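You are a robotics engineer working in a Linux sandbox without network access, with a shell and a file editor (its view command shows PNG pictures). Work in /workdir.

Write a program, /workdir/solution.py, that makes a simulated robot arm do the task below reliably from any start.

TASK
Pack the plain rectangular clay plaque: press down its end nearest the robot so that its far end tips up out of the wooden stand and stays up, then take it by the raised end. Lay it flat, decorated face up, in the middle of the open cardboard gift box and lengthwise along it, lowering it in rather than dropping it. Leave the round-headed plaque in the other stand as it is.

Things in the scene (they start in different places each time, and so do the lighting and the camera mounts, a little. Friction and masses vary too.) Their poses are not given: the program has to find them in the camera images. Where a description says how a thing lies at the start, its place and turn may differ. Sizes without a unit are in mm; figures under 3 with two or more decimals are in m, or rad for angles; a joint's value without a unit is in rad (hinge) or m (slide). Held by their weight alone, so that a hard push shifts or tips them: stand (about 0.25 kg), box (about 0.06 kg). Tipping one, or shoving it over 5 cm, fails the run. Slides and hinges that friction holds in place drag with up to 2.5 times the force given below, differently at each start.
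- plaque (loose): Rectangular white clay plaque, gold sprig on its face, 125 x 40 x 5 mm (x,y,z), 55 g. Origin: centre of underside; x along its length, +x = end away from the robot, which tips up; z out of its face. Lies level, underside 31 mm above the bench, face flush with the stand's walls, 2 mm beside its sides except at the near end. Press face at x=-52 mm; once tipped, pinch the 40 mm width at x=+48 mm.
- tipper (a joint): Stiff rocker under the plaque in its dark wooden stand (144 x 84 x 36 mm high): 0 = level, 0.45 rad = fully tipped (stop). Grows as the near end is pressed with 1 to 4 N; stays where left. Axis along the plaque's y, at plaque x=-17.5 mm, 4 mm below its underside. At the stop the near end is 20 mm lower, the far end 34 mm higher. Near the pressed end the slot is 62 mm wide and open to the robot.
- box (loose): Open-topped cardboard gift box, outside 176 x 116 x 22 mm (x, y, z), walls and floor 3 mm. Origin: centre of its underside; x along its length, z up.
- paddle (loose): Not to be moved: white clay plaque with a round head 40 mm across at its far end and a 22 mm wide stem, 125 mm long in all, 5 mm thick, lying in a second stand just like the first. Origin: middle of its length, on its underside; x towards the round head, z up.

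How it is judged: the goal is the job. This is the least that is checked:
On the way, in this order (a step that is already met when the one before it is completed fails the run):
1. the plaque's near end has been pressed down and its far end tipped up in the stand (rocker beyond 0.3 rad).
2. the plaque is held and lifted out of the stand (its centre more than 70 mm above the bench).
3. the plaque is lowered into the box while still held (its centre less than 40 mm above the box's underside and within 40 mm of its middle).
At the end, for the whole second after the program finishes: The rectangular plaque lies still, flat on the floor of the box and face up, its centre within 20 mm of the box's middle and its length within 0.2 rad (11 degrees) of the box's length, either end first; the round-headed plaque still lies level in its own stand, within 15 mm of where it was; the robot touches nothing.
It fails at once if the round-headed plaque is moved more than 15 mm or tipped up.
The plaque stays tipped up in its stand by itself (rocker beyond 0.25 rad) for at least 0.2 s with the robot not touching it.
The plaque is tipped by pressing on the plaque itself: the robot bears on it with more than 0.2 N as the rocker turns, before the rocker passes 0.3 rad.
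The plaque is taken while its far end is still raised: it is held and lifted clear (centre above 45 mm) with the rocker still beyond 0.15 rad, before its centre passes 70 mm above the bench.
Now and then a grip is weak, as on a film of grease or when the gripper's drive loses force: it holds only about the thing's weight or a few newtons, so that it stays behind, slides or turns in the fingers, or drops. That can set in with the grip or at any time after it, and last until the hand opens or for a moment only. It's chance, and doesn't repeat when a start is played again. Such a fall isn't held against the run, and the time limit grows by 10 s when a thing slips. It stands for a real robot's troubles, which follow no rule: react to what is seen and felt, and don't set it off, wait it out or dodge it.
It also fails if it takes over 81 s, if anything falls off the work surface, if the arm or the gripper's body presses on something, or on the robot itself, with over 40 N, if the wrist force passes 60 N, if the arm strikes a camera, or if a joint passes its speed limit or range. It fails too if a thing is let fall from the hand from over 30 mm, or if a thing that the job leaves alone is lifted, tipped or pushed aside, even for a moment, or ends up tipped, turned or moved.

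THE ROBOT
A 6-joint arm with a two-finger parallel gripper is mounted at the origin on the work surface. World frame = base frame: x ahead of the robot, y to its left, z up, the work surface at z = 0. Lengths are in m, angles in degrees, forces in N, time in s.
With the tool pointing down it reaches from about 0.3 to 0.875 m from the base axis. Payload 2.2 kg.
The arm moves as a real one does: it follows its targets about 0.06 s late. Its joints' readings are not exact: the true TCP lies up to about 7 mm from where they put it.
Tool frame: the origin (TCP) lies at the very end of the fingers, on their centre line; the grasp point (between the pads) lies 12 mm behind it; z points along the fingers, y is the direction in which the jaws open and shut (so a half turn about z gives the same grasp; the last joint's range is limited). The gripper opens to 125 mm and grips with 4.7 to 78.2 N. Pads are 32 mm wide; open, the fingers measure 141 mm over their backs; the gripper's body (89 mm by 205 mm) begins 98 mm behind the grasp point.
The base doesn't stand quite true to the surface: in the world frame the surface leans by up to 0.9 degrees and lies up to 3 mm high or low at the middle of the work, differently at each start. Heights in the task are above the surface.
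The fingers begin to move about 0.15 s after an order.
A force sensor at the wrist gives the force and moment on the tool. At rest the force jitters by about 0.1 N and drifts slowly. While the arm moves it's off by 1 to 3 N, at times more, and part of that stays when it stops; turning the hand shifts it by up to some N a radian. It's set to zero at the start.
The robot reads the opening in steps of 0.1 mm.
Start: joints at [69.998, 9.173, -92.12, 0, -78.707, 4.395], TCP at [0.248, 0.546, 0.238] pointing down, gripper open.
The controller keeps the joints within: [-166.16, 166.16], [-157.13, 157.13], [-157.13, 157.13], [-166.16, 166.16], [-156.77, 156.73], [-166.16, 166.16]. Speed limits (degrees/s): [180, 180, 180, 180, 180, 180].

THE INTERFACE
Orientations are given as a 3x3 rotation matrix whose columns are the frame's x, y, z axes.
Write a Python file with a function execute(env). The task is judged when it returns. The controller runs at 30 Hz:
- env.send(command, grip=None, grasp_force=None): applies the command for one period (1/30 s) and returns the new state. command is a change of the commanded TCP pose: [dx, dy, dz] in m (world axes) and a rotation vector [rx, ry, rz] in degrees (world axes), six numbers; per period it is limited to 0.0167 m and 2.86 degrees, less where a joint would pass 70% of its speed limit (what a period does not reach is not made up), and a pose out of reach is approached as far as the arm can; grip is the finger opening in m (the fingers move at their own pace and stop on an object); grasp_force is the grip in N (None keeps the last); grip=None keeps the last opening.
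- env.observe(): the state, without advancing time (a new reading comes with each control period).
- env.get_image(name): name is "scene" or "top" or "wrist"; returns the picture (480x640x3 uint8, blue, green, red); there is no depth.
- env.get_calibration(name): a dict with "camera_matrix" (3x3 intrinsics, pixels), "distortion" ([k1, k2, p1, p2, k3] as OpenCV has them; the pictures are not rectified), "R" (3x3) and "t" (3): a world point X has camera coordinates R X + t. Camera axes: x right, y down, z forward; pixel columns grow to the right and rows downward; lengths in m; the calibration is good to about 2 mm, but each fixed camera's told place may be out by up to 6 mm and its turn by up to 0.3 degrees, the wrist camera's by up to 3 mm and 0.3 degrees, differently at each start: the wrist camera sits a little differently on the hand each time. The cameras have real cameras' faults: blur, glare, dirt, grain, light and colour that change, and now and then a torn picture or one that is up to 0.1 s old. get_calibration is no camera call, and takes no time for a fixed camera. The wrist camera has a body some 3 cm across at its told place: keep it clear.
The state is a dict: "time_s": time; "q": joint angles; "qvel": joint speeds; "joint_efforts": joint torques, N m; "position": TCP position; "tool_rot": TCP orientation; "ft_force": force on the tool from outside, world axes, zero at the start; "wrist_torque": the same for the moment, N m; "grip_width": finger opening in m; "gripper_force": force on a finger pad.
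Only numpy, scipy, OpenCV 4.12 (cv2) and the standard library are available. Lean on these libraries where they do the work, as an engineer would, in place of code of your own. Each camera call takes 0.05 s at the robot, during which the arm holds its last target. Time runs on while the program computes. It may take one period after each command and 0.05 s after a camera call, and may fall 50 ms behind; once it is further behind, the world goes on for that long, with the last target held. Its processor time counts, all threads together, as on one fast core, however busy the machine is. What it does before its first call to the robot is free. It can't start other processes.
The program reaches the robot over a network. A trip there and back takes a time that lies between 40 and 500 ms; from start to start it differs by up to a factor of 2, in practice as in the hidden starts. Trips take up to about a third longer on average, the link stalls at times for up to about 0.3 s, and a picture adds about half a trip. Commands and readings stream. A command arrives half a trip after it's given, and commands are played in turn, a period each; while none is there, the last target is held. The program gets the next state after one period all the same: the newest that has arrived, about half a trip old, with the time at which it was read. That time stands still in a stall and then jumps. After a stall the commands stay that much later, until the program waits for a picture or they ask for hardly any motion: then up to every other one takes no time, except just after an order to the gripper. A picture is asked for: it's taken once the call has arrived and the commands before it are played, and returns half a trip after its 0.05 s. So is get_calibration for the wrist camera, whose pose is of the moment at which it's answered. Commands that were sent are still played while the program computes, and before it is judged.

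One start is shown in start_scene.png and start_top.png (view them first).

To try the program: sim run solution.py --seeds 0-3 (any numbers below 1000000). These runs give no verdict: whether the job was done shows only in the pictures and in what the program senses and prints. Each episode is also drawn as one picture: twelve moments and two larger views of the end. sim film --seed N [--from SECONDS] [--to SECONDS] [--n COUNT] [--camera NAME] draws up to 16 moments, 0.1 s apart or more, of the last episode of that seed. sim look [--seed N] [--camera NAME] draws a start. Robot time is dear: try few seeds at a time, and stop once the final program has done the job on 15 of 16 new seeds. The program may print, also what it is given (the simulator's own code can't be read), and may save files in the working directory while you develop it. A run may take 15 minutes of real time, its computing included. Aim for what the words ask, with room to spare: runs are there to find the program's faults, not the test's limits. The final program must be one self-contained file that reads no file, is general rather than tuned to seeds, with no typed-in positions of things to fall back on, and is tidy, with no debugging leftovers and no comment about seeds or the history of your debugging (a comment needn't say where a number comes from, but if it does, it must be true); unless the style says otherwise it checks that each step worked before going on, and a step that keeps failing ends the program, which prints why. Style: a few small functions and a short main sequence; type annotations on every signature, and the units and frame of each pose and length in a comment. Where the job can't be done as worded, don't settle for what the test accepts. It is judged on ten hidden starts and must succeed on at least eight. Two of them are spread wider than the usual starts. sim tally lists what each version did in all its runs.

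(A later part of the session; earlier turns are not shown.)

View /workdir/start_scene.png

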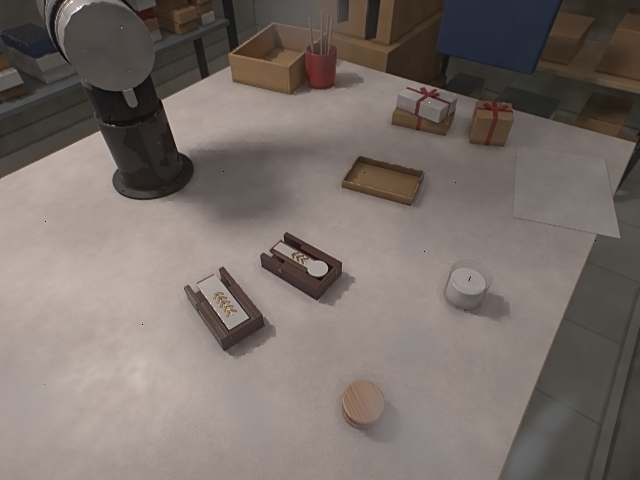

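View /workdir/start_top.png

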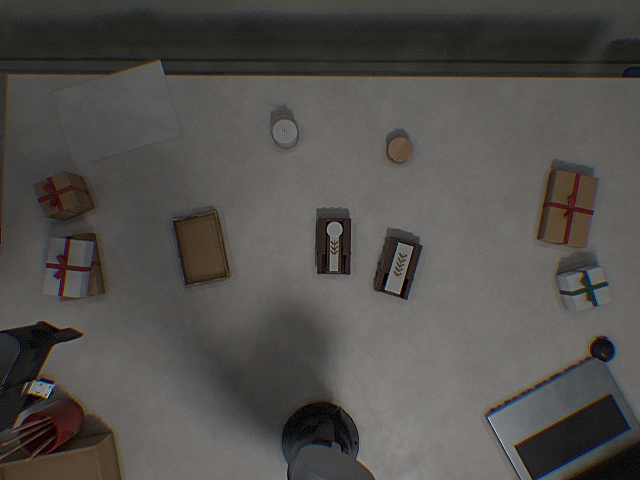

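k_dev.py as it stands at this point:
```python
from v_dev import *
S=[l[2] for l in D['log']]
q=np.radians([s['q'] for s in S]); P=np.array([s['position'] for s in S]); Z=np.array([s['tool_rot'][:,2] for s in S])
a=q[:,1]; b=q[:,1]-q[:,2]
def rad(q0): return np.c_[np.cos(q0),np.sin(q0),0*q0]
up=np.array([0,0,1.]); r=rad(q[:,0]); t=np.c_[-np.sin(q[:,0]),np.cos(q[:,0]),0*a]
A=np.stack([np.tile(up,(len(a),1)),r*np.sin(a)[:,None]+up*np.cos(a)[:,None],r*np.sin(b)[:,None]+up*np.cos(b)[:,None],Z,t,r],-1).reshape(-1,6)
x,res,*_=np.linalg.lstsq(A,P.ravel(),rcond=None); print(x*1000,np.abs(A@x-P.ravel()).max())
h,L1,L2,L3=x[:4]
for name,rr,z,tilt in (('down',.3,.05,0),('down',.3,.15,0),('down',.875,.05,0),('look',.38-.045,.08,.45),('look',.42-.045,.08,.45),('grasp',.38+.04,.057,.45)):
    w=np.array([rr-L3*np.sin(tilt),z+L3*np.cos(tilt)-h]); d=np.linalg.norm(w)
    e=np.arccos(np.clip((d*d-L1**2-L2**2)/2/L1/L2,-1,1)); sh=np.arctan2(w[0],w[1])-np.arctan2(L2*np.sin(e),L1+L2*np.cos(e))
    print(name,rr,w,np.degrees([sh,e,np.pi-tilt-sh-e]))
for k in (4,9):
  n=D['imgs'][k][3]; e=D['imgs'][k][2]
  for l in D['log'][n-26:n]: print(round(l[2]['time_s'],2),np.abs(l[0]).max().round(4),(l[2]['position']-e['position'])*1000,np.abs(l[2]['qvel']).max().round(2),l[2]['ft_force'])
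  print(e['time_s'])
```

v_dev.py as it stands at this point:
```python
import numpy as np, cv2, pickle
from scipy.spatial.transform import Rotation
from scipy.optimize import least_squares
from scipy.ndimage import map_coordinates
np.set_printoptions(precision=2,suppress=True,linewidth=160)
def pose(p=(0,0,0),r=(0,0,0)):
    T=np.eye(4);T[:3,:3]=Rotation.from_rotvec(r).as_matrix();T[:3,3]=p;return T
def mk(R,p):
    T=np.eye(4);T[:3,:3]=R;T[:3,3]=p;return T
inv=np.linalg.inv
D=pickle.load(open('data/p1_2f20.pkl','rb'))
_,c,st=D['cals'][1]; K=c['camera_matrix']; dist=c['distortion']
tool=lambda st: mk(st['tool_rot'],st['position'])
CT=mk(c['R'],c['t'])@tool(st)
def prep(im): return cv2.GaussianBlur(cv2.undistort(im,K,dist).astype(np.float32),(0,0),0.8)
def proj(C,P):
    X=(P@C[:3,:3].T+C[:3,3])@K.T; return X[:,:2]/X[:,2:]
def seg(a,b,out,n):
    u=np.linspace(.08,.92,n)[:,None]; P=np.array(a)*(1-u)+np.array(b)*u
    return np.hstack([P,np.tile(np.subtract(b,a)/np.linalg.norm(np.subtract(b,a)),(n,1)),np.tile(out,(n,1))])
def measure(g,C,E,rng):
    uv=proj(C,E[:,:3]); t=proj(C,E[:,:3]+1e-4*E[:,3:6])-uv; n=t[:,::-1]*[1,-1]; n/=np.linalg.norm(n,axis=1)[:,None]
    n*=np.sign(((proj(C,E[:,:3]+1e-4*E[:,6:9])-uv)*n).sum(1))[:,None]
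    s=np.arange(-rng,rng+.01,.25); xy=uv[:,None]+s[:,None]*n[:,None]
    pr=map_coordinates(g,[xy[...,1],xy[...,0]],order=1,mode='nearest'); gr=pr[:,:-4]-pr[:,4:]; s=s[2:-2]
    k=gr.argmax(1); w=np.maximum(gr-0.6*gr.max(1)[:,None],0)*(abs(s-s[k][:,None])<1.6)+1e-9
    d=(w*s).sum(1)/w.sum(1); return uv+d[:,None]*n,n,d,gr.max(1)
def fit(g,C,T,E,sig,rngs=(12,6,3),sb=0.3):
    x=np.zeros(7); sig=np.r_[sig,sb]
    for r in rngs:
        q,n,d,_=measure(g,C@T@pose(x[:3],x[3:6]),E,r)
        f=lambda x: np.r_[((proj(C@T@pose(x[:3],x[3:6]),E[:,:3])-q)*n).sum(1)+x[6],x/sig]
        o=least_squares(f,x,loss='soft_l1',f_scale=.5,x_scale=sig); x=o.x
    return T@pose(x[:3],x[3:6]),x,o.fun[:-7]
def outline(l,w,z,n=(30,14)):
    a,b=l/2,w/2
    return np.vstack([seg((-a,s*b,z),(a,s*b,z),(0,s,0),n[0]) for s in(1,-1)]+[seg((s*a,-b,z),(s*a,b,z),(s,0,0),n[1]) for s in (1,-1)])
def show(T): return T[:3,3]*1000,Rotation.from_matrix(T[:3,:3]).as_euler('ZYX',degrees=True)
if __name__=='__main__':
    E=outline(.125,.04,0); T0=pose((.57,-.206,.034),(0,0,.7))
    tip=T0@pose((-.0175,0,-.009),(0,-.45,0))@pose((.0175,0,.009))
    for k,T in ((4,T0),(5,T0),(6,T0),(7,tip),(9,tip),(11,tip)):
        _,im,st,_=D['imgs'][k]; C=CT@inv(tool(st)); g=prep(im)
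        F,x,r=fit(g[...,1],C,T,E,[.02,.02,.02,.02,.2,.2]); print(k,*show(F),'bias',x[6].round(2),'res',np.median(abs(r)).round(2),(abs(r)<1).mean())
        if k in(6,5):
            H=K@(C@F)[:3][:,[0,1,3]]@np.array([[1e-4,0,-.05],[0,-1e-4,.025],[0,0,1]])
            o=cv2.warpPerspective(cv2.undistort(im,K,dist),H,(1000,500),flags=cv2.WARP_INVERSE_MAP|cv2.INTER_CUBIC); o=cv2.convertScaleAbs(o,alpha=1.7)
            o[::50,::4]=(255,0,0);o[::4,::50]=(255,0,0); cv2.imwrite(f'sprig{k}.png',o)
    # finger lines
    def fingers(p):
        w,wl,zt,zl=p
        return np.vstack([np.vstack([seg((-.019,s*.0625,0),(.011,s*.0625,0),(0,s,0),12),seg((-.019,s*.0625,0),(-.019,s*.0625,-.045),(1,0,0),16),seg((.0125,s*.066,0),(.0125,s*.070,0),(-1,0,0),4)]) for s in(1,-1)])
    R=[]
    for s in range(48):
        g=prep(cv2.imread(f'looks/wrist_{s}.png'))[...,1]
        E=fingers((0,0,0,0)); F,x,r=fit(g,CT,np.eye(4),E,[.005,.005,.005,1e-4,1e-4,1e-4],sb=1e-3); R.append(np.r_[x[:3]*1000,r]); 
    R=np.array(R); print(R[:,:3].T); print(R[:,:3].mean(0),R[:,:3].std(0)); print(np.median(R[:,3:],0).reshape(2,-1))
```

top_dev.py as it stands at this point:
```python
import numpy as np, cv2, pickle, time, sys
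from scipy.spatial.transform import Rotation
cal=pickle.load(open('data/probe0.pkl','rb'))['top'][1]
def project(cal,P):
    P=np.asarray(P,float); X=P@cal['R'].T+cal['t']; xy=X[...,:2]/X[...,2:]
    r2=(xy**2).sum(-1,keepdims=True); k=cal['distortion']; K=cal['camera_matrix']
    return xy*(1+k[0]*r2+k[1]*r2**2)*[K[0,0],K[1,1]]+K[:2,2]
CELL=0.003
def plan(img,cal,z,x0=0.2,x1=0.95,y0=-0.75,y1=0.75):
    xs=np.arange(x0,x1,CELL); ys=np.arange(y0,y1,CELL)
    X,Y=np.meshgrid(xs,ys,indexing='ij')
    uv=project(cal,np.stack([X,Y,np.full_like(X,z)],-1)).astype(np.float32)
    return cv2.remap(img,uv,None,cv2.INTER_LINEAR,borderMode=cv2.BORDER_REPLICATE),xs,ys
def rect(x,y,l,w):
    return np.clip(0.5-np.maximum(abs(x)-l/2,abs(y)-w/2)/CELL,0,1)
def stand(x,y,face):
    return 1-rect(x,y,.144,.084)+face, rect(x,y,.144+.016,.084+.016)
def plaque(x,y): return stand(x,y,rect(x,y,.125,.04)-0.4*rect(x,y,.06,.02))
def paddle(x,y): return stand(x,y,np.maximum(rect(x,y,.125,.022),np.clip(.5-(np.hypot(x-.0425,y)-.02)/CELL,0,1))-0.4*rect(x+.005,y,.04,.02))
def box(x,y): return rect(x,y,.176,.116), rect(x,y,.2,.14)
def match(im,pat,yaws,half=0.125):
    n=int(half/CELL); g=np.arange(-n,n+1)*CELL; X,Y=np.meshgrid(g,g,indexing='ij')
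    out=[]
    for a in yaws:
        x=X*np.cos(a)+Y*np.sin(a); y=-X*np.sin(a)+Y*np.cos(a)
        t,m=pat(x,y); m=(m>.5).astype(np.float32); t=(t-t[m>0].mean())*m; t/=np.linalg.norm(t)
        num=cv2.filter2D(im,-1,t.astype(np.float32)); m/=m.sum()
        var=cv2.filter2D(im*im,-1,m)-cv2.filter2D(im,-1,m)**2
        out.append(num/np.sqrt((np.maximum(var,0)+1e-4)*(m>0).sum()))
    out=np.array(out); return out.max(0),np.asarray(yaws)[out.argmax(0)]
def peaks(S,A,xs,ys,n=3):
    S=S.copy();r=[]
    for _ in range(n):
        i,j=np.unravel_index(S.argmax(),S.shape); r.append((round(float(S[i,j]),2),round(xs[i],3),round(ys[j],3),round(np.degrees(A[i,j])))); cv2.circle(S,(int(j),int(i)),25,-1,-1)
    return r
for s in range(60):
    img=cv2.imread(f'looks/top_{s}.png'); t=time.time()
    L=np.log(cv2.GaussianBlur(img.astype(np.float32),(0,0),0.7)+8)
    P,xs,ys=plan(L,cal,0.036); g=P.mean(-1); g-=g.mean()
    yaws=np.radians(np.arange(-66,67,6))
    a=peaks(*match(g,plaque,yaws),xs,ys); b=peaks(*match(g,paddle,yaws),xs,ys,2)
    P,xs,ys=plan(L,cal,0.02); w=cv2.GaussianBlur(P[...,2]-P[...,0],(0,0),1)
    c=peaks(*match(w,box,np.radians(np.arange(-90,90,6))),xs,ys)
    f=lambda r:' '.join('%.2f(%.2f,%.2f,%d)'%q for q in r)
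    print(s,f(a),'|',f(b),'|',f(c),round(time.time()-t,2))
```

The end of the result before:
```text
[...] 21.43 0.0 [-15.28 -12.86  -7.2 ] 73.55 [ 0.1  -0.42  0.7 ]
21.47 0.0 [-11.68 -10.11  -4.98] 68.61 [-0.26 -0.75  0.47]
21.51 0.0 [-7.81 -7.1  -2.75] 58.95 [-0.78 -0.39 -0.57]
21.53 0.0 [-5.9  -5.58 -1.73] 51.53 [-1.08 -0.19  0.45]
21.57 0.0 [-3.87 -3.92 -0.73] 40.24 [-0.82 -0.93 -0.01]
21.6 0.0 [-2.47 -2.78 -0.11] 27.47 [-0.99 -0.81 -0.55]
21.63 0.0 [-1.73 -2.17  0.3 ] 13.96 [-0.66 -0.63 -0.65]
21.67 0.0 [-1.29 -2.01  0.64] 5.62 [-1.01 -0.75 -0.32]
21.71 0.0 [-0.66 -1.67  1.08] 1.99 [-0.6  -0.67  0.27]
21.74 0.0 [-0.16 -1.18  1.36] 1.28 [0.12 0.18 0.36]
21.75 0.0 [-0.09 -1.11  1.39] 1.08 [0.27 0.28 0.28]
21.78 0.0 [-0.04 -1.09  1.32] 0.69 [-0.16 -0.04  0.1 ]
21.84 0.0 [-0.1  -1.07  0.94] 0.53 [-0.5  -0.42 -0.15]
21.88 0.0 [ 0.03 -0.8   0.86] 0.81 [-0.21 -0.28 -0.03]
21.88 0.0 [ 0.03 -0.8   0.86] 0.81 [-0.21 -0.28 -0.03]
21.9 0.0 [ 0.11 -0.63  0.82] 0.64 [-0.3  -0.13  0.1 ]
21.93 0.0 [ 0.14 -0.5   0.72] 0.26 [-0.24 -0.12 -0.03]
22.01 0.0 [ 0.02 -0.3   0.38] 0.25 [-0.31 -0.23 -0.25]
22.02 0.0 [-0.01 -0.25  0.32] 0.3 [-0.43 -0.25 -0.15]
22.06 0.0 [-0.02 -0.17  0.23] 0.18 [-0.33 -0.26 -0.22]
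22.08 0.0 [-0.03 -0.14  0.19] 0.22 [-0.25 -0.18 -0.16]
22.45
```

```bash
cd /workdir; cat > k_dev.py <<'E'
from v_dev import *
import itertools
S=[l[2] for l in D['log']]
q=np.radians([s['q'] for s in S]); P=np.array([s['position'] for s in S]); RR=np.array([s['tool_rot'] for s in S])
def chain(q,sg):
    R=np.tile(np.eye(3),(len(q),1,1)); out=[R]
    for k,(ax,s) in enumerate(zip('zyyzyz',sg)):
        R=R@Rotation.from_euler(ax,s*q[:,k]).as_matrix(); out.append(R)
    return out
best=min(((np.std(np.swapaxes(chain(q,(1,1,-1,a,-1,b))[-1],1,2)@RR,0).sum(),(1,1,-1,a,-1,b)) for a in(1,-1) for b in(1,-1))); print(best); sg=best[1]
ch=chain(q,sg); R0=ch[-1][0].T@RR[0]; print(R0)
cols=[(0,2),(1,0),(1,1),(2,2),(3,2),(3,0),(4,1),(5,0),(5,2)]
A=np.stack([ch[i][:,:,j] for i,j in cols],-1).reshape(-1,len(cols)); x=np.linalg.lstsq(A,P.ravel(),rcond=None)[0]; print(x*1000,np.abs(A@x-P.ravel()).max())
def fk(q):
    c=chain(q[None],sg); return sum(v*c[i][0][:,j] for v,(i,j) in zip(x,cols)),c[-1][0]@R0
def ik(T,q0):
    def f(q):
        p,R=fk(q); return np.r_[p-T[:3,3],.3*Rotation.from_matrix(R@T[:3,:3].T).as_rotvec()]
    o=least_squares(f,q0); return np.degrees(o.x),np.abs(o.fun).max().round(4)
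DOWN=pose(r=(np.pi,0,0))
if __name__=='__main__':
  q0=np.radians([0,0,-110,0,-70,0])
  for r in (.25,.3,.875): print('down',r,*ik(pose((r,0,.05))@DOWN,q0))
  for r in (.38,.42,.5,.75):
    for yaw in (0,.8,-.8,1.2):
      T=pose((r,0,.04),(0,0,yaw))@pose(r=(0,-.45,0))
      print(r,yaw,'look',*ik(T@pose((-.025,0,.05))@DOWN,q0),'grasp',*ik(T@pose((.048,0,-.007))@DOWN,q0))
E
python3 k_dev.py
```

```text
(np.float64(1.4270642695074043e-15), (1, 1, -1, 1, -1, 1))
[[-1.  0.  0.]
 [-0. -1. -0.]
 [ 0. -0.  1.]]
[339.56  -0.    15.86 404.13 544.37   0.   -61.81  -0.   393.43] 1.942890293094024e-15
down 0.25 [  10.59  -39.58 -152.      0.    -67.58   10.59] 0.0
down 0.3 [   8.81  -27.08 -145.13   -0.    -61.95    8.81] 0.0
down 0.875 [  3.01  57.6  -44.35   0.   -78.05   3.01] 0.0
0.38 0 look [  16.    -72.38 -166.8    -7.88  -60.91   18.33] 0.0 grasp [  10.24  -33.48 -153.83   -7.85  -34.48   15.73] 0.0
0.38 0.8 look [ -25.94  -30.52 -145.8    28.65  -59.5   -85.41] 0.0 grasp [  -9.85  -21.21 -142.37   29.17  -47.49  -73.51] 0.0
0.38 -0.8 look [  41.73  -30.51 -152.15  -29.86  -60.79  102.95] 0.0 grasp [  23.69  -21.21 -149.1   -33.44  -47.69   91.45] 0.0
0.38 1.2 look [ -27.53  -13.08 -133.97   28.47  -65.07 -109.85] 0.0 grasp [ -13.15  -12.11 -135.46   30.94  -56.89  -99.16] 0.0
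0.42 0 look [  12.83  -52.93 -160.3    -7.51  -47.66   16.66] 0.0 grasp [   8.85  -23.64 -148.06   -7.62  -30.29   14.57] 0.0
0.42 0.8 look [ -22.77  -22.86 -141.01   29.39  -55.62  -84.13] 0.0 grasp [  -8.77  -13.79 -136.91   29.9   -45.34  -73.74] 0.0
0.42 -0.8 look [  36.6   -22.86 -147.57  -31.36  -55.96  100.45] 0.0 grasp [  20.88  -13.8  -143.82  -34.61  -44.71   90.58] 0.0
0.42 1.2 look [ -24.89   -7.47 -129.2    29.08  -63.25 -108.1 ] 0.0 grasp [ -11.85   -5.88 -130.1    31.34  -55.59  -98.58] 0.0
0.5 0 look [   9.2   -28.75 -148.72   -7.01  -34.73   14.06] 0.0 grasp [   6.97   -8.6  -136.72   -6.81  -26.42   12.39] 0.0
0.5 0.8 look [ -18.19   -9.72 -131.03   30.26  -50.9   -81.79] 0.0 grasp [  -7.15   -1.34 -125.93   30.37  -43.39  -73.13] 0.0
0.5 -0.8 look [  29.19   -9.73 -137.87  -33.34  -49.87   96.43] 0.0 grasp [  16.91   -1.36 -132.99  -35.57  -41.67   88.34] 0.0
0.5 1.2 look [ -20.8     2.91 -119.12   29.73  -61.28 -104.85] 0.0 grasp [  -9.85    5.15 -119.12   31.5   -54.69  -96.89] 0.0
0.75 0 look [   4.91   11.83 -112.95   -4.33  -29.59    8.19] 0.0 grasp [  4.2   24.57 -99.06  -3.58 -30.7    6.87] 0.0
0.75 0.8 look [-10.87  22.33 -96.11  28.2  -50.3  -72.8 ] 0.0 grasp [ -4.32  29.83 -88.32  26.75 -47.9  -65.86] 0.0
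0.75 -0.8 look [  17.83   22.32 -102.62  -31.84  -47.64   83.91] 0.0 grasp [ 10.88  29.81 -94.59 -30.88 -45.12  76.78] 0.0
0.75 1.2 look [-13.49  32.46 -81.99  28.45 -64.77 -94.4 ] 0.0 grasp [ -6.3   35.41 -79.96  28.76 -60.85 -88.46] 0.0
```

```bash
cd /workdir; cat > solution.py <<'E'
"""Tip the rectangular plaque out of its stand and lay it in the gift box.

Lengths are in m, angles in rad, forces in N and times in s. A Pose is a 4x4 matrix, in the
world frame unless a comment says otherwise. The plaque's and the box's frames are those of
the task (origin in the middle of the underside, x along the length); a hand pose is the TCP's.
"""
from collections.abc import Callable, Iterator, Sequence
from dataclasses import dataclass, replace
from itertools import product
from typing import Any

import cv2
import numpy as np
from numpy.linalg import inv, norm
from scipy.ndimage import map_coordinates
from scipy.optimize import least_squares
from scipy.spatial.transform import Rotation

Pose = np.ndarray
Pattern = list[tuple[np.ndarray, float]]  # polygons (m, own frame) and shades, painted in turn

PERIOD = 1 / 30                   # s per command
ATTEMPTS = 3                      # tries at a step before the program gives up

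PLAQUE_SIZE = (0.125, 0.040)      # m, plaque frame
FACE_Z = 0.005                    # m, plaque frame
SEAT_HEIGHT = 0.031               # m, underside of the level plaque above the bench
PIVOT = (-0.0175, 0.0, -0.004)    # m, the rocker's axis in the plaque frame
PRESS_X, PINCH_X = -0.052, 0.048  # m, plaque frame
FULL_TILT, ENOUGH_TILT = 0.45, 0.36  # rad, rocker angle
BOX_SIZE = (0.176, 0.116)         # m, box frame
RIM_Z, FLOOR_Z = 0.022, 0.003     # m, box frame
WORK_MIDDLE, WORK_RADIUS = 0.55, 0.48  # m, world x and radius of the disc that is searched

TIP_HALF_WIDTH = 0.015            # m, tool x
PINCH_DEPTH = 0.002               # m, fingertips past the plaque's underside
JAWS_OPEN, JAWS_EMPTY = 0.060, 0.033  # m, opening around the plaque, and too small to hold it
FIRM_GRIP, LIGHT_GRIP = 30.0, 5.0  # N
CARRY_HEIGHT = 0.078              # m above the bench, low so that a fall is short
FAST, GENTLE, CREEP = 0.25, 0.06, 0.012  # m/s, mean TCP speeds
TURN_RATE = 0.7                   # rad/s, mean
MAX_LEAD = 0.0035                 # m, command ahead of the last reading while creeping


class Failure(Exception):
    """A step that cannot be completed."""


# ---------------------------------------------------------------- geometry

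def frame(rotation: np.ndarray, position: Sequence[float]) -> Pose:
    """Pose from a rotation matrix and a position (m)."""
    result = np.eye(4)
    result[:3, :3], result[:3, 3] = rotation, position
    return result


def shift(x: float = 0.0, y: float = 0.0, z: float = 0.0) -> Pose:
    """Pure translation (m)."""
    return frame(np.eye(3), (x, y, z))


def turn(x: float = 0.0, y: float = 0.0, z: float = 0.0) -> Pose:
    """Pure rotation by a rotation vector (rad)."""
    return frame(Rotation.from_rotvec((x, y, z)).as_matrix(), (0, 0, 0))


def gap(a: Pose, b: Pose) -> tuple[float, float]:
    """Distance (m) and angle (rad) between two poses."""
    return norm(a[:3, 3] - b[:3, 3]), Rotation.from_matrix(a[:3, :3].T @ b[:3, :3]).magnitude()


def close(a: Pose, b: Pose, distance: float, angle: float) -> bool:
    """Whether two poses agree within a distance (m) and an angle (rad)."""
    return bool(np.all(np.less(gap(a, b), (distance, angle))))


def blend(a: Pose, b: Pose, share: float) -> Pose:
    """The pose a share of the way from a to b."""
    rotvec = Rotation.from_matrix(a[:3, :3].T @ b[:3, :3]).as_rotvec()
    return shift(*share * (b - a)[:3, 3]) @ a @ turn(*share * rotvec)


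def level(pose: Pose) -> Pose:
    """The pose with its tilt taken out."""
    return shift(*pose[:3, 3]) @ turn(z=np.arctan2(pose[1, 0], pose[0, 0]))


def outward(pose: Pose) -> Pose:
    """The pose, given a half turn if its x axis points back at the robot."""
    return pose if pose[:2, 0] @ pose[:2, 3] > 0 else pose @ turn(z=np.pi)


def hand_at(thing: Pose, x: float, z: float) -> Pose:
    """Hand pointing at a thing's top, jaws across it, the TCP at (x, 0, z) m in its frame."""
    return thing @ shift(x, 0, z) @ turn(x=np.pi)


def rocked(seat: Pose, angle: float) -> Pose:
    """Pose of the plaque that lay level at `seat`, with the rocker at an angle (rad)."""
    return seat @ shift(*PIVOT) @ turn(y=-angle) @ inv(shift(*PIVOT))


def tilt(plaque: Pose, seat: Pose) -> float:
    """Angle (rad) by which the plaque's far end is raised from its level pose `seat`."""
    return float(np.arcsin(plaque[:3, 0] @ seat[:3, 2]))


# ---------------------------------------------------------------- how things look

def rectangle(length: float, width: float, at: Pose = np.eye(4)) -> np.ndarray:
    """Counter-clockwise corners (m) of a rectangle, placed by a pose in its plane."""
    corners = np.array([(1, 1), (-1, 1), (-1, -1), (1, -1)]) * (length / 2, width / 2)
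    return corners @ at[:2, :2].T + at[:2, 3]


def edge(start: Sequence[float], end: Sequence[float], inward: Sequence[float],
         spacing: float) -> np.ndarray:
    """Samples [n, (point, direction, inward), xyz] (m) of an edge, brighter on the inward side."""
    along = np.subtract(end, start)
    count = max(1, round(norm(along) / spacing))
    return np.array([(start + (i + 0.5) / count * along, along / norm(along), inward)
                     for i in range(count)])


def outline(corners: np.ndarray, z: float, spacing: float) -> np.ndarray:
    """Edge samples of a bright counter-clockwise polygon at a height z (m, own frame)."""
    points = np.c_[corners, np.full(len(corners), z)]
    return np.vstack([edge(a, b, np.cross((0, 0, 1), b - a) / norm(b - a), spacing)
                      for a, b in zip(points, np.roll(points, -1, axis=0))])


# The sprig's leaves and stem (m, plaque frame).
LEAVES = [rectangle(0.013, 0.0043, shift(x, side * 0.0052) @ turn(z=side * 0.7))
          for x in np.linspace(-0.016, 0.032, 5) for side in (1, -1)]
SPRIG = LEAVES + [rectangle(0.060, 0.0016, shift(0.010))]
ROUND_HEAD = np.array([(0.0425 + 0.02 * np.cos(a), 0.02 * np.sin(a))
                       for a in np.linspace(0, 2 * np.pi, 24)])

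STAND = [(rectangle(0.160, 0.100), 1.0), (rectangle(0.144, 0.084), 0.0)]
PLAQUE_IN_STAND = STAND + [(rectangle(*PLAQUE_SIZE), 1.0)] + [(leaf, 0.5) for leaf in LEAVES]
PADDLE_IN_STAND = STAND + [(rectangle(0.125, 0.022), 1.0), (ROUND_HEAD, 1.0)] + [
    (leaf, 0.5) for leaf in LEAVES[:6]]
GOLD_ON_FACE = [(rectangle(0.100, 0.036), 0.0)] + [(part, 1.0) for part in SPRIG]
BOX_ON_BENCH = [(rectangle(0.200, 0.140), 0.0), (rectangle(*BOX_SIZE), 1.0)]

FACE_EDGES = outline(rectangle(*PLAQUE_SIZE), FACE_Z, 0.003)
LEAF_EDGES = np.vstack([outline(leaf, FACE_Z + 0.0005, 0.0033) for leaf in LEAVES])
LEAF_EDGES = LEAF_EDGES[abs(LEAF_EDGES[:, 0, 1]) > 0.0035]  # clear of the stem
RIM_EDGES = outline(rectangle(*BOX_SIZE), RIM_Z, 0.005)
# The ends and lower edges of the fully open pads (m, tool frame), dark against the bench.
PAD_X, PAD_Y, PAD_Z = 0.015, 0.0625, -0.0013
PAD_EDGES = np.vstack([
    edge((-PAD_X, y, PAD_Z), end, inward, 0.002) for y in (PAD_Y, -PAD_Y)
    for end, inward in (((PAD_X, y, PAD_Z), (0, -np.sign(y), 0)), ((-PAD_X, y, -0.045), (-1, 0, 0)))])


# ---------------------------------------------------------------- vision

@dataclass
class View:
    """An undistorted picture and where it was taken from."""
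    light: np.ndarray       # brightness
    warmth: np.ndarray      # log(red / blue): high on gold and cardboard, also in a shadow
    intrinsics: np.ndarray  # 3x3, pixels
    extrinsics: Pose        # world frame in the camera frame

    def project(self, pose: Pose, points: np.ndarray) -> np.ndarray:
        """Pixels of points (m) given in the frame of `pose`."""
        matrix = self.intrinsics @ (self.extrinsics @ pose)[:3]
        rays = points @ matrix[:, :3].T + matrix[:, 3]
        return rays[:, :2] / rays[:, 2:]


def make_view(picture: np.ndarray, calibration: dict, extrinsics: Pose) -> View:
    """Undistort and smooth a BGR picture."""
    intrinsics = np.asarray(calibration["camera_matrix"])
    straight = cv2.undistort(picture, intrinsics, np.asarray(calibration["distortion"]))
    blue, green, red = cv2.split(cv2.GaussianBlur(straight.astype(np.float32), (0, 0), 0.8))
    warmth = cv2.GaussianBlur(np.log((red + 10) / (blue + 10)), (0, 0), 0.6)
    return View(green, warmth, intrinsics, extrinsics)


def paint(pattern: Pattern, cell: float) -> np.ndarray:
    """The pattern as a template with square cells (m), centred on its frame's origin."""
    size = np.round(np.ptp(pattern[0][0], axis=0) / cell).astype(int)
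    fine = np.full(8 * size[::-1], pattern[0][1], np.float32)
    for corners, shade in pattern[1:]:
        cv2.fillPoly(fine, [np.int32(8 * (corners / cell + size / 2))], shade)
    return cv2.resize(fine, tuple(size), interpolation=cv2.INTER_AREA)


def search(view: View, image: np.ndarray, pattern: Pattern, z: float, guesses: Sequence[Pose],
           reach: float, cell: float) -> list[tuple[float, Pose]]:
    """(Correlation, pose), best first, of a pattern at height z (m) in its own frame.

    Each guess is slid in its own plane by up to `reach` (m) and gives its two best places.
    """
    template, margin = paint(pattern, cell), round(reach / cell)
    size = np.add(template.shape[::-1], 2 * margin)
    x0, y0 = -cell * (size - 1) / 2
    grid = np.array([(cell, 0, x0), (0, cell, y0), (0, 0, z), (0, 0, 1)])
    beyond = np.hypot(*np.mgrid[-margin:margin + 1, -margin:margin + 1]) > margin
    found = []
    for guess in guesses:
        homography = view.intrinsics @ (view.extrinsics @ guess)[:3] @ grid
        plan = cv2.warpPerspective(image, homography, tuple(size), borderMode=cv2.BORDER_REFLECT,
                                   flags=cv2.INTER_LINEAR | cv2.WARP_INVERSE_MAP)
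        scores = cv2.matchTemplate(plan, template, cv2.TM_CCOEFF_NORMED)
        scores[beyond] = -1
        for _ in range(2):
            _, score, _, place = cv2.minMaxLoc(scores)
            found.append((score, guess @ shift(*cell * np.subtract(place, margin))))
            cv2.circle(scores, place, template.shape[0] // 2, -1, cv2.FILLED)
    return sorted(found, key=lambda match: -match[0])


def trace(view: View, image: np.ndarray, pose: Pose, edges: np.ndarray,
          reach: float) -> tuple[np.ndarray, np.ndarray]:
    """Pixels of the strongest step within `reach` pixels of each edge sample, and its normal."""
    pixels = view.project(pose, edges[:, 0])
    along, inward = (view.project(pose, edges[:, 0] + 1e-4 * edges[:, k]) - pixels for k in (1, 2))
    normals = along[:, ::-1] * (1, -1) / norm(along, axis=1, keepdims=True)
    normals *= np.sign(np.sum(normals * inward, axis=1, keepdims=True))
    offsets = np.arange(-reach - 0.5, reach + 0.6, 0.25)
    probes = pixels[:, None] + offsets[:, None] * normals[:, None]
    profiles = map_coordinates(image, (probes[..., 1], probes[..., 0]), order=1, mode="nearest")
    steps, offsets = profiles[:, 4:] - profiles[:, :-4], offsets[2:-2]
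    near_peak = abs(offsets - offsets[steps.argmax(axis=1), None]) < 1.6
    weights = near_peak * (np.maximum(steps - 0.6 * steps.max(axis=1, keepdims=True), 0) + 1e-9)
    return pixels + (weights @ offsets / weights.sum(axis=1))[:, None] * normals, normals


def refine(view: View, guess: Pose, parts: Sequence[tuple[np.ndarray, np.ndarray]],
           leeway: Sequence[float], reaches: Sequence[float]) -> tuple[Pose, np.ndarray]:
    """Fit (image, edges) parts to the view; returns the pose and each part's share that fits.

    `leeway` is how far off the guess may be: xyz (m) and rotation (rad) in its own frame.
    """
    points = np.vstack([edges[:, 0] for _, edges in parts])
    pose, change = guess, np.zeros(6)

    def moved(values: np.ndarray) -> Pose:
        return guess @ shift(*values[:3] * leeway[:3]) @ turn(*values[3:] * leeway[3:])

    def misses(values: np.ndarray, pixels: np.ndarray, normals: np.ndarray) -> np.ndarray:
        return np.r_[np.sum((view.project(moved(values), points) - pixels) * normals, 1), values]

    for reach in reaches:
        traced = zip(*(trace(view, image, pose, edges, reach) for image, edges in parts))
        change = least_squares(misses, change, args=tuple(map(np.vstack, traced)),
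                               loss="cauchy", f_scale=reach / 5, ftol=1e-4).x
        pose = moved(change)
    errors = [norm(trace(view, image, pose, edges, 6)[0] - view.project(pose, edges[:, 0]), axis=1)
              for image, edges in parts]
    return pose, np.array([np.mean(error < 1.2) for error in errors])


def fit_box(view: View, guess: Pose) -> Pose | None:
    """The box's pose, if its rim is seen near the guess."""
    guesses = [guess @ turn(z=yaw) for yaw in np.linspace(-0.12, 0.12, 7)]
    _, rough = search(view, view.warmth, BOX_ON_BENCH, RIM_Z, guesses, 0.035, 0.002)[0]
    box, share = refine(view, rough, [(view.warmth, RIM_EDGES)],
                        (0.005, 0.005, 0.005, 0.003, 0.003, 0.03), (8, 5, 3))
    return box if share[0] > 0.45 else None


def fit_plaque(view: View, guesses: Sequence[Pose], reach: float) -> Pose | None:
    """The plaque's pose, if its decorated face is seen within `reach` (m) of a guess."""
    _, rough = search(view, view.warmth, GOLD_ON_FACE, FACE_Z, guesses, reach, 0.0007)[0]
    eye = inv(view.extrinsics @ rough)[:3, 3]  # m, plaque frame
    # Where the camera sees the plaque's white side, the face's edge does not show.
    sharp = np.sum((eye - FACE_EDGES[:, 0]) * FACE_EDGES[:, 2], axis=1) > -0.08 * eye[2]
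    plaque, share = refine(view, rough, [(view.warmth, LEAF_EDGES), (view.light, FACE_EDGES[sharp])],
                           (0.003, 0.003, 0.008, 0.03, 0.06, 0.04), (4, 4, 3, 2))
    return plaque if share[0] > 0.5 or share[1] > 0.8 else None


# ---------------------------------------------------------------- the robot

class Arm:
    """Motion, touch and sight on top of the robot's streaming interface."""

    def __init__(self, env: Any) -> None:
        self.env = env
        self.wrist = env.get_calibration("wrist")
        self.target = self.hand  # the commanded hand pose
        self.mount = frame(self.wrist["R"], self.wrist["t"]) @ self.hand  # tool in camera frame
        self.last_held = self.hand  # where the jaws were last open by the plaque's width

    @property
    def hand(self) -> Pose:
        """The latest reading of the hand's pose."""
        state = self.env.observe()
        return frame(state["tool_rot"], state["position"])

    def step(self, target: Pose, grip: float | None = None, force: float | None = None) -> dict:
        """Command a hand pose, and maybe an opening (m) and grip force (N), for one period."""
        rotation = Rotation.from_matrix(target[:3, :3] @ self.target[:3, :3].T)
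        command = np.r_[(target - self.target)[:3, 3], rotation.as_rotvec(degrees=True)]
        self.target = target
        state = self.env.send(command, grip=grip, grasp_force=force)
        if state["grip_width"] > JAWS_EMPTY:
            self.last_held = self.hand
        return state

    def hold(self, seconds: float, grip: float | None = None, force: float | None = None) -> None:
        """Stand still, maybe with a new opening (m) and grip force (N)."""
        self.step(self.target, grip, force)
        for _ in range(round(seconds / PERIOD)):
            self.step(self.target)

    def settle(self, seconds: float = 0.3) -> dict:
        """Stand still until all commands have been played; returns the state from then."""
        self.hold(seconds)
        self.env.get_calibration("wrist")  # answered only after the commands before it
        return self.env.observe()

    def move(self, goal: Pose, speed: float = FAST) -> None:
        """Go smoothly and in a straight line to a hand pose, at a mean speed (m/s)."""
        start = self.target
        distance, angle = gap(start, goal)
        seconds = max(distance / speed, angle / TURN_RATE, 0.3 + 2.5 * np.sqrt(distance) / 1.5)
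        for phase in np.linspace(0, np.pi, round(seconds / PERIOD) + 1)[1:]:
            self.step(blend(start, goal, (1 - np.cos(phase)) / 2))

    def creep(self, goal: Pose, limit: float) -> bool:
        """Go slowly to a hand pose; stop and return True if it resists with `limit` (N).

        The command never runs far ahead of the readings, so a slow link cannot pile up force.
        """
        rest, start = self.settle()["ft_force"], self.target
        distance, angle = gap(start, goal)
        stride = PERIOD / max(distance / CREEP, angle / (TURN_RATE / 3), PERIOD)
        share, waited = 0.0, 0.0
        while waited < 3.0:
            ahead = gap(self.target, self.hand)[0]
            if share == 1.0 and ahead < 0.0003:
                break
            if share < 1.0 and ahead < MAX_LEAD:
                share, waited = min(1.0, share + stride), 0.0
            waited += PERIOD
            state = self.step(blend(start, goal, share))
            if (rest - state["ft_force"]) @ self.target[:3, 2] > limit:
                self.move(self.hand)
                return True
        return False

    def view(self) -> View:
        """A wrist picture with the arm at rest and touching nothing."""
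        self.hold(0.35)
        picture = self.env.get_image("wrist")
        return make_view(picture, self.wrist, self.mount @ inv(self.hand))

    def see(self, fit: Callable[[View], Pose | None], expected: Pose | None = None) -> Pose | None:
        """A pose from the wrist camera that agrees with the expected one or an earlier picture."""
        earlier = [] if expected is None else [expected]
        for _ in range(ATTEMPTS + 1):
            pose = fit(self.view())
            if pose is not None:
                if any(close(pose, other, 0.003, 0.05) for other in earlier):
                    return pose
                earlier.append(pose)
        return None

    def holding(self) -> bool:
        """Whether the closed jaws stand at about the plaque's width."""
        return JAWS_EMPTY < self.env.observe()["grip_width"] < PLAQUE_SIZE[1] + 0.005


def need(pose: Pose | None, what: str) -> Pose:
    """The pose, or a Failure if the thing was not seen."""
    if pose is None:
        raise Failure(f"cannot see {what}")
    return pose


def calibrate_wrist(arm: Arm) -> None:
    """Correct the wrist camera's told place on the hand from how it sees the open fingers."""
    def fit_pads(view: View) -> Pose | None:
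        view = replace(view, extrinsics=arm.mount)
        tool, share = refine(view, np.eye(4), [(view.light, PAD_EDGES)],
                             (0.004, 0.004, 0.004, 0, 0, 0), (14, 8, 4, 2))
        return tool if share[0] > 0.6 else None

    arm.mount = arm.mount @ need(arm.see(fit_pads), "the fingers")


# ---------------------------------------------------------------- the job

def survey(env: Any) -> tuple[Pose, Pose, Pose]:
    """Rough poses of the plaque, the round-headed plaque and the box, from the top camera."""
    top = env.get_calibration("top")
    seats = [shift(WORK_MIDDLE, 0, SEAT_HEIGHT) @ turn(z=yaw) for yaw in np.arange(-1.2, 1.21, 0.1)]
    floors = [shift(WORK_MIDDLE) @ turn(z=yaw) for yaw in np.arange(-1.5, 1.61, 0.1)]
    for _ in range(ATTEMPTS):
        view = make_view(env.get_image("top"), top, frame(top["R"], top["t"]))
        plaques, paddles = (search(view, np.log(view.light + 8), pattern, FACE_Z, seats,
                                   WORK_RADIUS, 0.003)
                            for pattern in (PLAQUE_IN_STAND, PADDLE_IN_STAND))
        box = search(view, view.warmth, BOX_ON_BENCH, RIM_Z, floors, WORK_RADIUS, 0.004)[0]
        pairs = [(a, b) for a, b in product(plaques, paddles) if norm(a[1][:3, 3] - b[1][:3, 3]) > 0.07]
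        plaque, paddle = max(pairs, key=lambda pair: pair[0][0] + pair[1][0])
        if min(plaque[0], paddle[0], box[0]) > 0.45:
            return plaque[1], paddle[1], outward(box[1])
    raise Failure("cannot see both stands and the box from above")


def find_box(arm: Arm, guess: Pose) -> Pose:
    """Look at the box from straight above."""
    arm.move(hand_at(level(guess), -0.05, 0.12))
    return need(arm.see(lambda view: fit_box(view, guess)), "the box")


def find_seat(arm: Arm, guess: Pose) -> Pose:
    """Look at the plaque lying level in its stand."""
    arm.move(hand_at(guess, -0.05, 0.07))
    guesses = [guess @ turn(z=yaw) for yaw in np.linspace(-0.15, 0.15, 7)]
    return need(arm.see(lambda view: fit_plaque(view, guesses, 0.03)), "the plaque in its stand")


def tip_up(arm: Arm, seat: Pose) -> Pose:
    """Press the near end down with the closed fingertips; returns the tipped plaque's pose."""
    x = PRESS_X - TIP_HALF_WIDTH  # m, plaque frame: the fingertips' leading edge does the pressing
    stop = (inv(seat) @ rocked(seat, FULL_TILT) @ shift(PRESS_X, 0, FACE_Z))[2, 3]  # m, seat's z
    guesses = [rocked(seat, angle) for angle in np.linspace(0, FULL_TILT, 7)]
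    for attempt in range(1, ATTEMPTS + 1):
        arm.hold(0, grip=0.0, force=FIRM_GRIP)
        arm.move(hand_at(seat, x, FACE_Z + 0.005), GENTLE)
        arm.creep(hand_at(seat, x, stop - 0.0015 * attempt), 9.0 + 4.0 * attempt)
        arm.move(hand_at(seat, x, 0.06), 2 * GENTLE)
        arm.hold(0, grip=JAWS_OPEN)
        plaque = need(arm.see(lambda view: fit_plaque(view, guesses, 0.012), guesses[-1]),
                      "the plaque after pressing it")
        if tilt(plaque, seat) > ENOUGH_TILT:
            return plaque
    raise Failure("the plaque does not tip up")


def pinch(arm: Arm, plaque: Pose, x: float) -> Pose | None:
    """Pinch the plaque's width at x (m, its frame); returns its pose in the tool frame."""
    def hand(z: float) -> Pose:
        return hand_at(outward(plaque @ shift(x)), 0, z)

    arm.hold(0, grip=JAWS_OPEN)
    arm.move(hand(0.028), 2 * GENTLE)
    plaque = need(arm.see(lambda view: fit_plaque(view, [plaque], 0.008), plaque), "where to pinch")
    arm.move(hand(FACE_Z + 0.003), GENTLE)
    if arm.creep(hand(-PINCH_DEPTH), 3.0):
        arm.move(arm.target @ shift(z=-0.0005))
    for _ in range(ATTEMPTS):
        arm.hold(0, grip=0.0, force=FIRM_GRIP)
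        state = arm.settle(0.6)
        if arm.holding() and state["gripper_force"] > FIRM_GRIP / 2:
            return inv(arm.target) @ plaque
        arm.hold(0.5, grip=JAWS_OPEN)
    return None


def pack(arm: Arm) -> None:
    """The main sequence."""
    seat, paddle, box = survey(arm.env)
    calibrate_wrist(arm)
    box = find_box(arm, box)
    arm.target = arm.hand
    seat = find_seat(arm, seat)
    plaque = tip_up(arm, seat)
    grip = pinch(arm, plaque, PINCH_X)
    arm.move(shift(z=0.012) @ arm.target, GENTLE)
    z = seat[2, 3] - SEAT_HEIGHT + CARRY_HEIGHT
    p = level(arm.target @ grip); p = p @ inv(grip); p[:2, 3] = arm.target[:2, 3]; p[2, 3] = z
    arm.move(p, GENTLE)
    print('in hand', gap(need(arm.see(lambda v: fit_plaque(v, [arm.hand @ grip], 0.008), arm.target @ grip), 'held'), arm.hand @ grip))
    arm.move(box @ shift(z=CARRY_HEIGHT) @ inv(grip), 0.2)
    print('in hand', gap(need(arm.see(lambda v: fit_plaque(v, [arm.hand @ grip], 0.008), arm.target @ grip), 'held'), arm.hand @ grip))
    arm.move(box @ shift(z=FLOOR_Z + 0.010) @ inv(grip), GENTLE)
    print('touch', arm.creep(box @ shift(z=FLOOR_Z - 0.006) @ inv(grip), 2.5), (inv(box) @ arm.target)[:3, 3])
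    arm.hold(0.6, grip=JAWS_OPEN)
    arm.move(shift(z=0.04) @ arm.target)
    arm.hold(0, grip=0.125)
    box = find_box(arm, box)
    plaque = need(arm.see(lambda v: fit_plaque(v, [box @ shift(z=FLOOR_Z)], 0.02)), 'laid')
    print('final', (inv(box) @ plaque)[:3, 3], gap(box, plaque))


def execute(env: Any) -> None:
    """Do the job, or say why it could not be done."""
    try:
        pack(Arm(env))
    except Failure as failure:
        print(f"Stopped: {failure}")
E
cat > off1.py <<'E'
import pickle,time,sys,cv2,numpy as np
import solution as S
from solution import *
np.set_printoptions(precision=2,suppress=True,linewidth=170)
D=pickle.load(open('data/p1_2f20.pkl','rb')); P0=pickle.load(open('data/probe0.pkl','rb'))
orig=S.refine
def rf(*a):
    r=orig(*a); rf.last=r; return r
S.refine=rf
os_=S.search
def se(*a):
    r=os_(*a); se.all.append(r); return r
se.all=[]; S.search=se
def show(T): return (None,) if T is None else (T[:3,3]*1000,Rotation.from_matrix(T[:3,:3]).as_euler('ZYX',degrees=True))
hand=lambda st: frame(st['tool_rot'],st['position'])
_,W,st=D['cals'][1]; M=frame(W['R'],W['t'])@hand(st)
if __name__=='__main__':
  R=[]
  for s in range(48):
    v=make_view(cv2.imread(f'looks/wrist_{s}.png'),W,M)
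    T,sh=refine(v,np.eye(4),[(v.light,PAD_EDGES)],(0.004,0.004,0.004,0,0,0),(14,8,4,2)); R.append(np.r_[T[:3,3]*1000,sh])
  R=np.array(R); print(R.T, R.mean(0))
  M=M@shift(*R[1,:3]/1000)
  V=lambda k: make_view(D['imgs'][k][1],W,M@inv(hand(D['imgs'][k][2])))
  for k in (2,3):
    t=time.time(); print(*show(fit_box(V(k),shift(.414,.268))),rf.last[1],se.all[-1][0][0],time.time()-t)
  g=shift(.57,-.2,.031)@turn(z=.733)
  for k in (4,5,6):
    t=time.time(); seat=fit_plaque(V(k),[g@turn(z=y) for y in np.linspace(-.15,.15,7)],.03); print(k,*show(seat),rf.last[1],se.all[-1][0][0],time.time()-t)
  for k in (7,9,11):
    t=time.time(); p=fit_plaque(V(k),[rocked(seat,y) for y in np.linspace(0,.45,7)],.012); print(k,*show(p),rf.last[1],se.all[-1][0][0],tilt(p,seat),gap(p,rocked(seat,.45)),time.time()-t)
  class E:
    def __init__(s,n): s.n=n
    def get_calibration(s,n): return P0['top'][1]
    def get_image(s,n): return cv2.imread(f'looks/top_{s.n}.png')
  for s in range(60):
    t=time.time(); a,b,c=survey(E(s)); pl,pa,bx=se.all[-3:]
    at=lambda L,T: max([x for x,p in L if gap(p,T)[0]<.04]+[0])
    other=max([x for x,p in bx if gap(p,c)[0]>.08]+[0])
    print(s,a[:2,3],b[:2,3],c[:2,3],np.array([at(pl,a),at(pa,b),at(pl,a)+at(pa,b)-at(pl,b)-at(pa,a),bx[0][0],other]),round(time.time()-t,2))
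E
python3 off1.py
```

```text
[[-2.82 -2.55 -3.43 -1.11 -0.63  1.03 -1.45 -1.4  -2.03 -1.   -2.94 -3.59 -0.21 -1.13 -2.45 -1.04 -2.9   0.67 -3.05 -1.74 -1.17 -0.26 -2.15 -2.06  1.16 -2.41 -3.71
  -0.91  0.29 -2.84 -2.67  0.27 -0.95  1.58 -3.02 -3.02 -0.66 -1.76 -2.67 -0.22 -1.79  0.11 -1.37  1.01 -1.79 -2.8   0.79 -0.2 ]
 [ 0.54 -2.24  0.27 -0.25 -0.1   0.49  0.66 -0.83 -1.22  1.1  -2.2   0.91 -0.6   1.44  0.35 -3.08 -0.67 -0.61  0.14 -1.94 -0.19  0.1   0.32  0.14 -2.56 -2.22 -1.08
   1.82 -1.43  0.15 -0.35  2.09 -0.87 -0.4  -1.19  0.32  0.85 -0.86  0.23  1.08 -2.27 -0.11 -1.32 -0.23 -2.06 -0.22 -0.49 -0.32]
 [-1.71 -1.09 -0.33 -2.09  1.48  0.39 -2.87 -1.62 -1.4  -1.5   0.67  0.17 -2.89 -2.09 -1.2  -2.68 -2.34 -2.8  -2.62 -0.69 -2.1  -1.52  0.26 -3.28  0.21 -0.98 -1.4
   0.2   0.57 -2.1   0.5  -1.22 -2.14 -0.38 -1.06  1.26  0.66  1.13 -1.59 -0.76  1.38 -3.08 -0.94 -1.33 -2.83  0.21 -0.75  1.14]
 [ 1.    1.    1.    1.    1.    1.    1.    0.97  1.    1.    1.    1.    0.91  1.    1.    1.    1.    1.    1.    1.    1.    1.    1.    1.    1.    1.    1.
   1.    1.    1.    1.    1.    1.    1.    1.    1.    1.    1.    1.    1.    1.    1.    1.    1.    1.    1.    1.    1.  ]] [-1.4  -0.39 -0.98  1.  ]
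[411.58 263.36 -10.06] [1.97 2.66 0.02] [0.96] 0.864405632019043 0.02310037612915039
[411.48 263.3  -10.11] [1.97 2.7  0.02] [0.92] 0.8644677996635437 0.0204925537109375
4 [ 572.72 -206.52   25.9 ] [40.4   1.11  0.18] [0.94 1.  ] 0.9057695269584656 0.02153491973876953
5 [ 572.62 -206.69   26.12] [40.44  1.    0.28] [0.93 1.  ] 0.9030063152313232 0.019805192947387695
6 [ 572.41 -206.17   26.44] [40.4   0.92  0.46] [0.9  0.95] 0.9125382304191589 0.01937270164489746
7 [ 571.05 -208.56   33.57] [ 41.47 -25.66  -0.09] [0.84 0.93] 0.9213032126426697 0.4636308188322253 (np.float64(0.0011911058156268966), 0.024546586664577822) 0.02269124984741211
9 [ 572.   -208.49   34.17] [ 39.73 -24.33   0.73] [0.84 1.  ] 0.9199218153953552 0.4407331024072647 (np.float64(0.0021744316131801487), 0.011837252267147288) 0.02083444595336914
11 [ 572.44 -208.54   33.82] [ 39.71 -26.94   0.47] [0.8  0.82] 0.8888389468193054 0.4862442654078544 (np.float64(0.002562607916428524), 0.037170793014761914) 0.02127552032470703
0 [ 0.54 -0.02] [ 0.56 -0.23] [0.64 0.32] [0.79 0.81 0.38 0.8  0.44] 0.19
1 [ 0.58 -0.21] [ 0.5  -0.02] [0.42 0.25] [0.87 0.84 0.43 0.85 0.44] 0.18
2 [0.6  0.25] [ 0.53 -0.19] [0.51 0.03] [0.74 0.84 0.35 0.9  0.39] 0.18
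3 [ 0.43 -0.23] [ 0.59 -0.08] [0.57 0.23] [0.8  0.79 0.35 0.77 0.55] 0.18
4 [0.66 0.2 ] [ 0.56 -0.23] [ 0.55 -0.08] [0.88 0.82 0.35 0.87 0.58] 0.19
5 [ 0.45 -0.06] [0.6  0.25] [ 0.5 -0.3] [0.82 0.64 0.26 0.88 0.45] 0.19
6 [0.55 0.09] [0.56 0.26] [ 0.66 -0.26] [0.89 0.82 0.35 0.91 0.47] 0.19
7 [ 0.6 -0.1] [ 0.47 -0.23] [0.43 0.3 ] [0.82 0.84 0.34 0.83 0.46] 0.19
8 [0.52 0.31] [0.38 0.11] [ 0.46 -0.12] [0.82 0.83 0.41 0.86 0.45] 0.19
9 [ 0.6  -0.09] [ 0.64 -0.25] [0.62 0.23] [0.85 0.81 0.35 0.84 0.43] 0.2
10 [ 0.49 -0.06] [ 0.51 -0.24] [0.54 0.19] [0.89 0.82 0.39 0.89 0.45] 0.2
11 [0.48 0.12] [ 0.6  -0.02] [ 0.43 -0.13] [0.83 0.85 0.44 0.79 0.5 ] 0.19
12 [ 0.49 -0.07] [ 0.52 -0.25] [0.4  0.36] [0.79 0.7  0.35 0.86 0.39] 0.2
13 [ 0.58 -0.09] [ 0.49 -0.28] [0.52 0.13] [0.83 0.83 0.35 0.85 0.41] 0.2
14 [ 0.65 -0.27] [0.57 0.02] [0.5 0.3] [0.76 0.78 0.41 0.91 0.45] 0.2
15 [0.5  0.19] [ 0.52 -0.  ] [ 0.48 -0.33] [0.87 0.83 0.36 0.8  0.44] 0.19
16 [0.57 0.1 ] [ 0.62 -0.27] [0.55 0.24] [0.88 0.72 0.34 0.9  0.44] 0.2
17 [0.51 0.23] [ 0.56 -0.02] [ 0.42 -0.16] [0.72 0.79 0.37 0.92 0.46] 0.2
18 [0.63 0.18] [ 0.55 -0.01] [ 0.69 -0.15] [0.87 0.85 0.37 0.92 0.42] 0.2
19 [ 0.55 -0.23] [ 0.51 -0.01] [0.6  0.24] [0.76 0.79 0.34 0.87 0.44] 0.19
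20 [0.55 0.28] [0.54 0.  ] [ 0.6  -0.31] [0.86 0.83 0.41 0.83 0.44] 0.19
21 [ 0.57 -0.01] [0.57 0.23] [ 0.45 -0.16] [0.85 0.7  0.26 0.94 0.43] 0.19
22 [0.58 0.04] [0.53 0.2 ] [ 0.43 -0.31] [0.8  0.76 0.31 0.66 0.47] 0.19
23 [0.5  0.15] [ 0.54 -0.25] [ 0.62 -0.02] [0.85 0.81 0.36 0.88 0.5 ] 0.18
24 [0.48 0.25] [ 0.51 -0.28] [ 0.48 -0.09] [0.63 0.86 0.24 0.94 0.46] 0.18
25 [ 0.58 -0.13] [ 0.51 -0.28] [0.45 0.2 ] [0.86 0.73 0.29 0.9  0.41] 0.19
26 [ 0.6  -0.16] [0.54 0.  ] [0.47 0.22] [0.87 0.87 0.42 0.89 0.47] 0.19
27 [0.46 0.29] [ 0.61 -0.28] [ 0.54 -0.12] [0.79 0.81 0.32 0.9  0.45] 0.19
28 [ 0.43 -0.34] [ 0.53 -0.  ] [0.65 0.23] [0.81 0.8  0.4  0.87 0.44] 0.18
29 [0.49 0.32] [ 0.47 -0.32] [ 0.46 -0.15] [0.74 0.8  0.31 0.93 0.44] 0.19
30 [ 0.47 -0.06] [0.52 0.21] [ 0.59 -0.26] [0.81 0.83 0.32 0.84 0.43] 0.18
31 [ 0.45 -0.02] [ 0.52 -0.28] [0.62 0.25] [0.83 0.8  0.31 0.93 0.42] 0.18
32 [0.55 0.24] [ 0.59 -0.02] [ 0.55 -0.26] [0.74 0.87 0.39 0.9  0.6 ] 0.19
33 [0.53 0.03] [ 0.56 -0.25] [0.63 0.28] [0.86 0.8  0.38 0.86 0.46] 0.18
34 [0.44 0.22] [ 0.5  -0.02] [ 0.44 -0.22] [0.86 0.79 0.41 0.84 0.4 ] 0.18
35 [0.46 0.05] [0.47 0.24] [ 0.42 -0.31] [0.83 0.8  0.27 0.85 0.48] 0.19
36 [ 0.44 -0.13] [0.52 0.27] [0.53 0.09] [0.82 0.78 0.33 0.93 0.42] 0.18
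37 [0.48 0.18] [ 0.53 -0.27] [ 0.55 -0.04] [0.74 0.79 0.3  0.92 0.55] 0.18
38 [0.46 0.21] [ 0.57 -0.05] [ 0.65 -0.28] [0.84 0.78 0.4  0.82 0.44] 0.19
39 [ 0.43 -0.2 ] [0.5  0.25] [0.56 0.07] [0.73 0.81 0.28 0.83 0.4 ] 0.19
40 [ 0.47 -0.29] [0.51 0.22] [0.48 0.03] [0.87 0.75 0.35 0.9  0.48] 0.19
41 [ 0.65 -0.1 ] [0.68 0.39] [ 0.53 -0.29] [0.81 0.73 0.33 0.91 0.55] 0.19
42 [0.55 0.23] [ 0.48 -0.22] [ 0.49 -0.06] [0.78 0.78 0.41 0.94 0.43] 0.19
43 [ 0.53 -0.24] [0.56 0.17] [ 0.49 -0.01] [0.85 0.81 0.4  0.95 0.45] 0.19
44 [ 0.43 -0.11] [0.5 0.2] [0.5  0.06] [0.84 0.75 0.33 0.9  0.44] 0.18
45 [0.53 0.1 ] [ 0.57 -0.23] [0.43 0.21] [0.8  0.77 0.36 0.84 0.53] 0.19
46 [0.59 0.25] [ 0.58 -0.28] [ 0.49 -0.08] [0.87 0.8  0.38 0.92 0.46] 0.19
47 [ 0.68 -0.14] [0.57 0.  ] [0.6  0.22] [0.78 0.86 0.4  0.9  0.48] 0.18
48 [0.63 0.31] [ 0.55 -0.07] [ 0.53 -0.33] [0.65 0.79 0.35 0.84 0.43] 0.19
49 [ 0.61 -0.27] [0.51 0.25] [ 0.53 -0.01] [0.85 0.74 0.32 0.9  0.47] 0.18
50 [0.58 0.03] [ 0.51 -0.2 ] [0.49 0.28] [0.87 0.77 0.35 0.86 0.44] 0.18
51 [0.65 0.1 ] [ 0.54 -0.04] [ 0.51 -0.31] [0.85 0.85 0.42 0.91 0.49] 0.19
52 [ 0.5  -0.16] [ 0.5 -0. ] [0.51 0.16] [0.81 0.82 0.36 0.93 0.46] 0.19
53 [0.56 0.15] [0.61 0.03] [ 0.54 -0.21] [0.86 0.84 0.41 0.85 0.46] 0.19
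54 [ 0.41 -0.23] [0.48 0.23] [ 0.52 -0.03] [0.78 0.83 0.35 0.93 0.46] 0.19
55 [0.47 0.01] [0.56 0.24] [ 0.61 -0.2 ] [0.85 0.82 0.36 0.91 0.49] 0.19
56 [ 0.66 -0.11] [ 0.56 -0.24] [0.62 0.16] [0.85 0.81 0.36 0.91 0.49] 0.19
57 [0.48 0.24] [ 0.53 -0.03] [ 0.46 -0.17] [0.81 0.84 0.44 0.9  0.49] 0.19
58 [0.6 0.3] [ 0.57 -0.28] [ 0.41 -0.01] [0.84 0.86 0.33 0.91 0.46] 0.19
59 [ 0.6  -0.33] [0.52 0.24] [0.59 0.06] [0.8  0.76 0.35 0.89 0.44] 0.19
```

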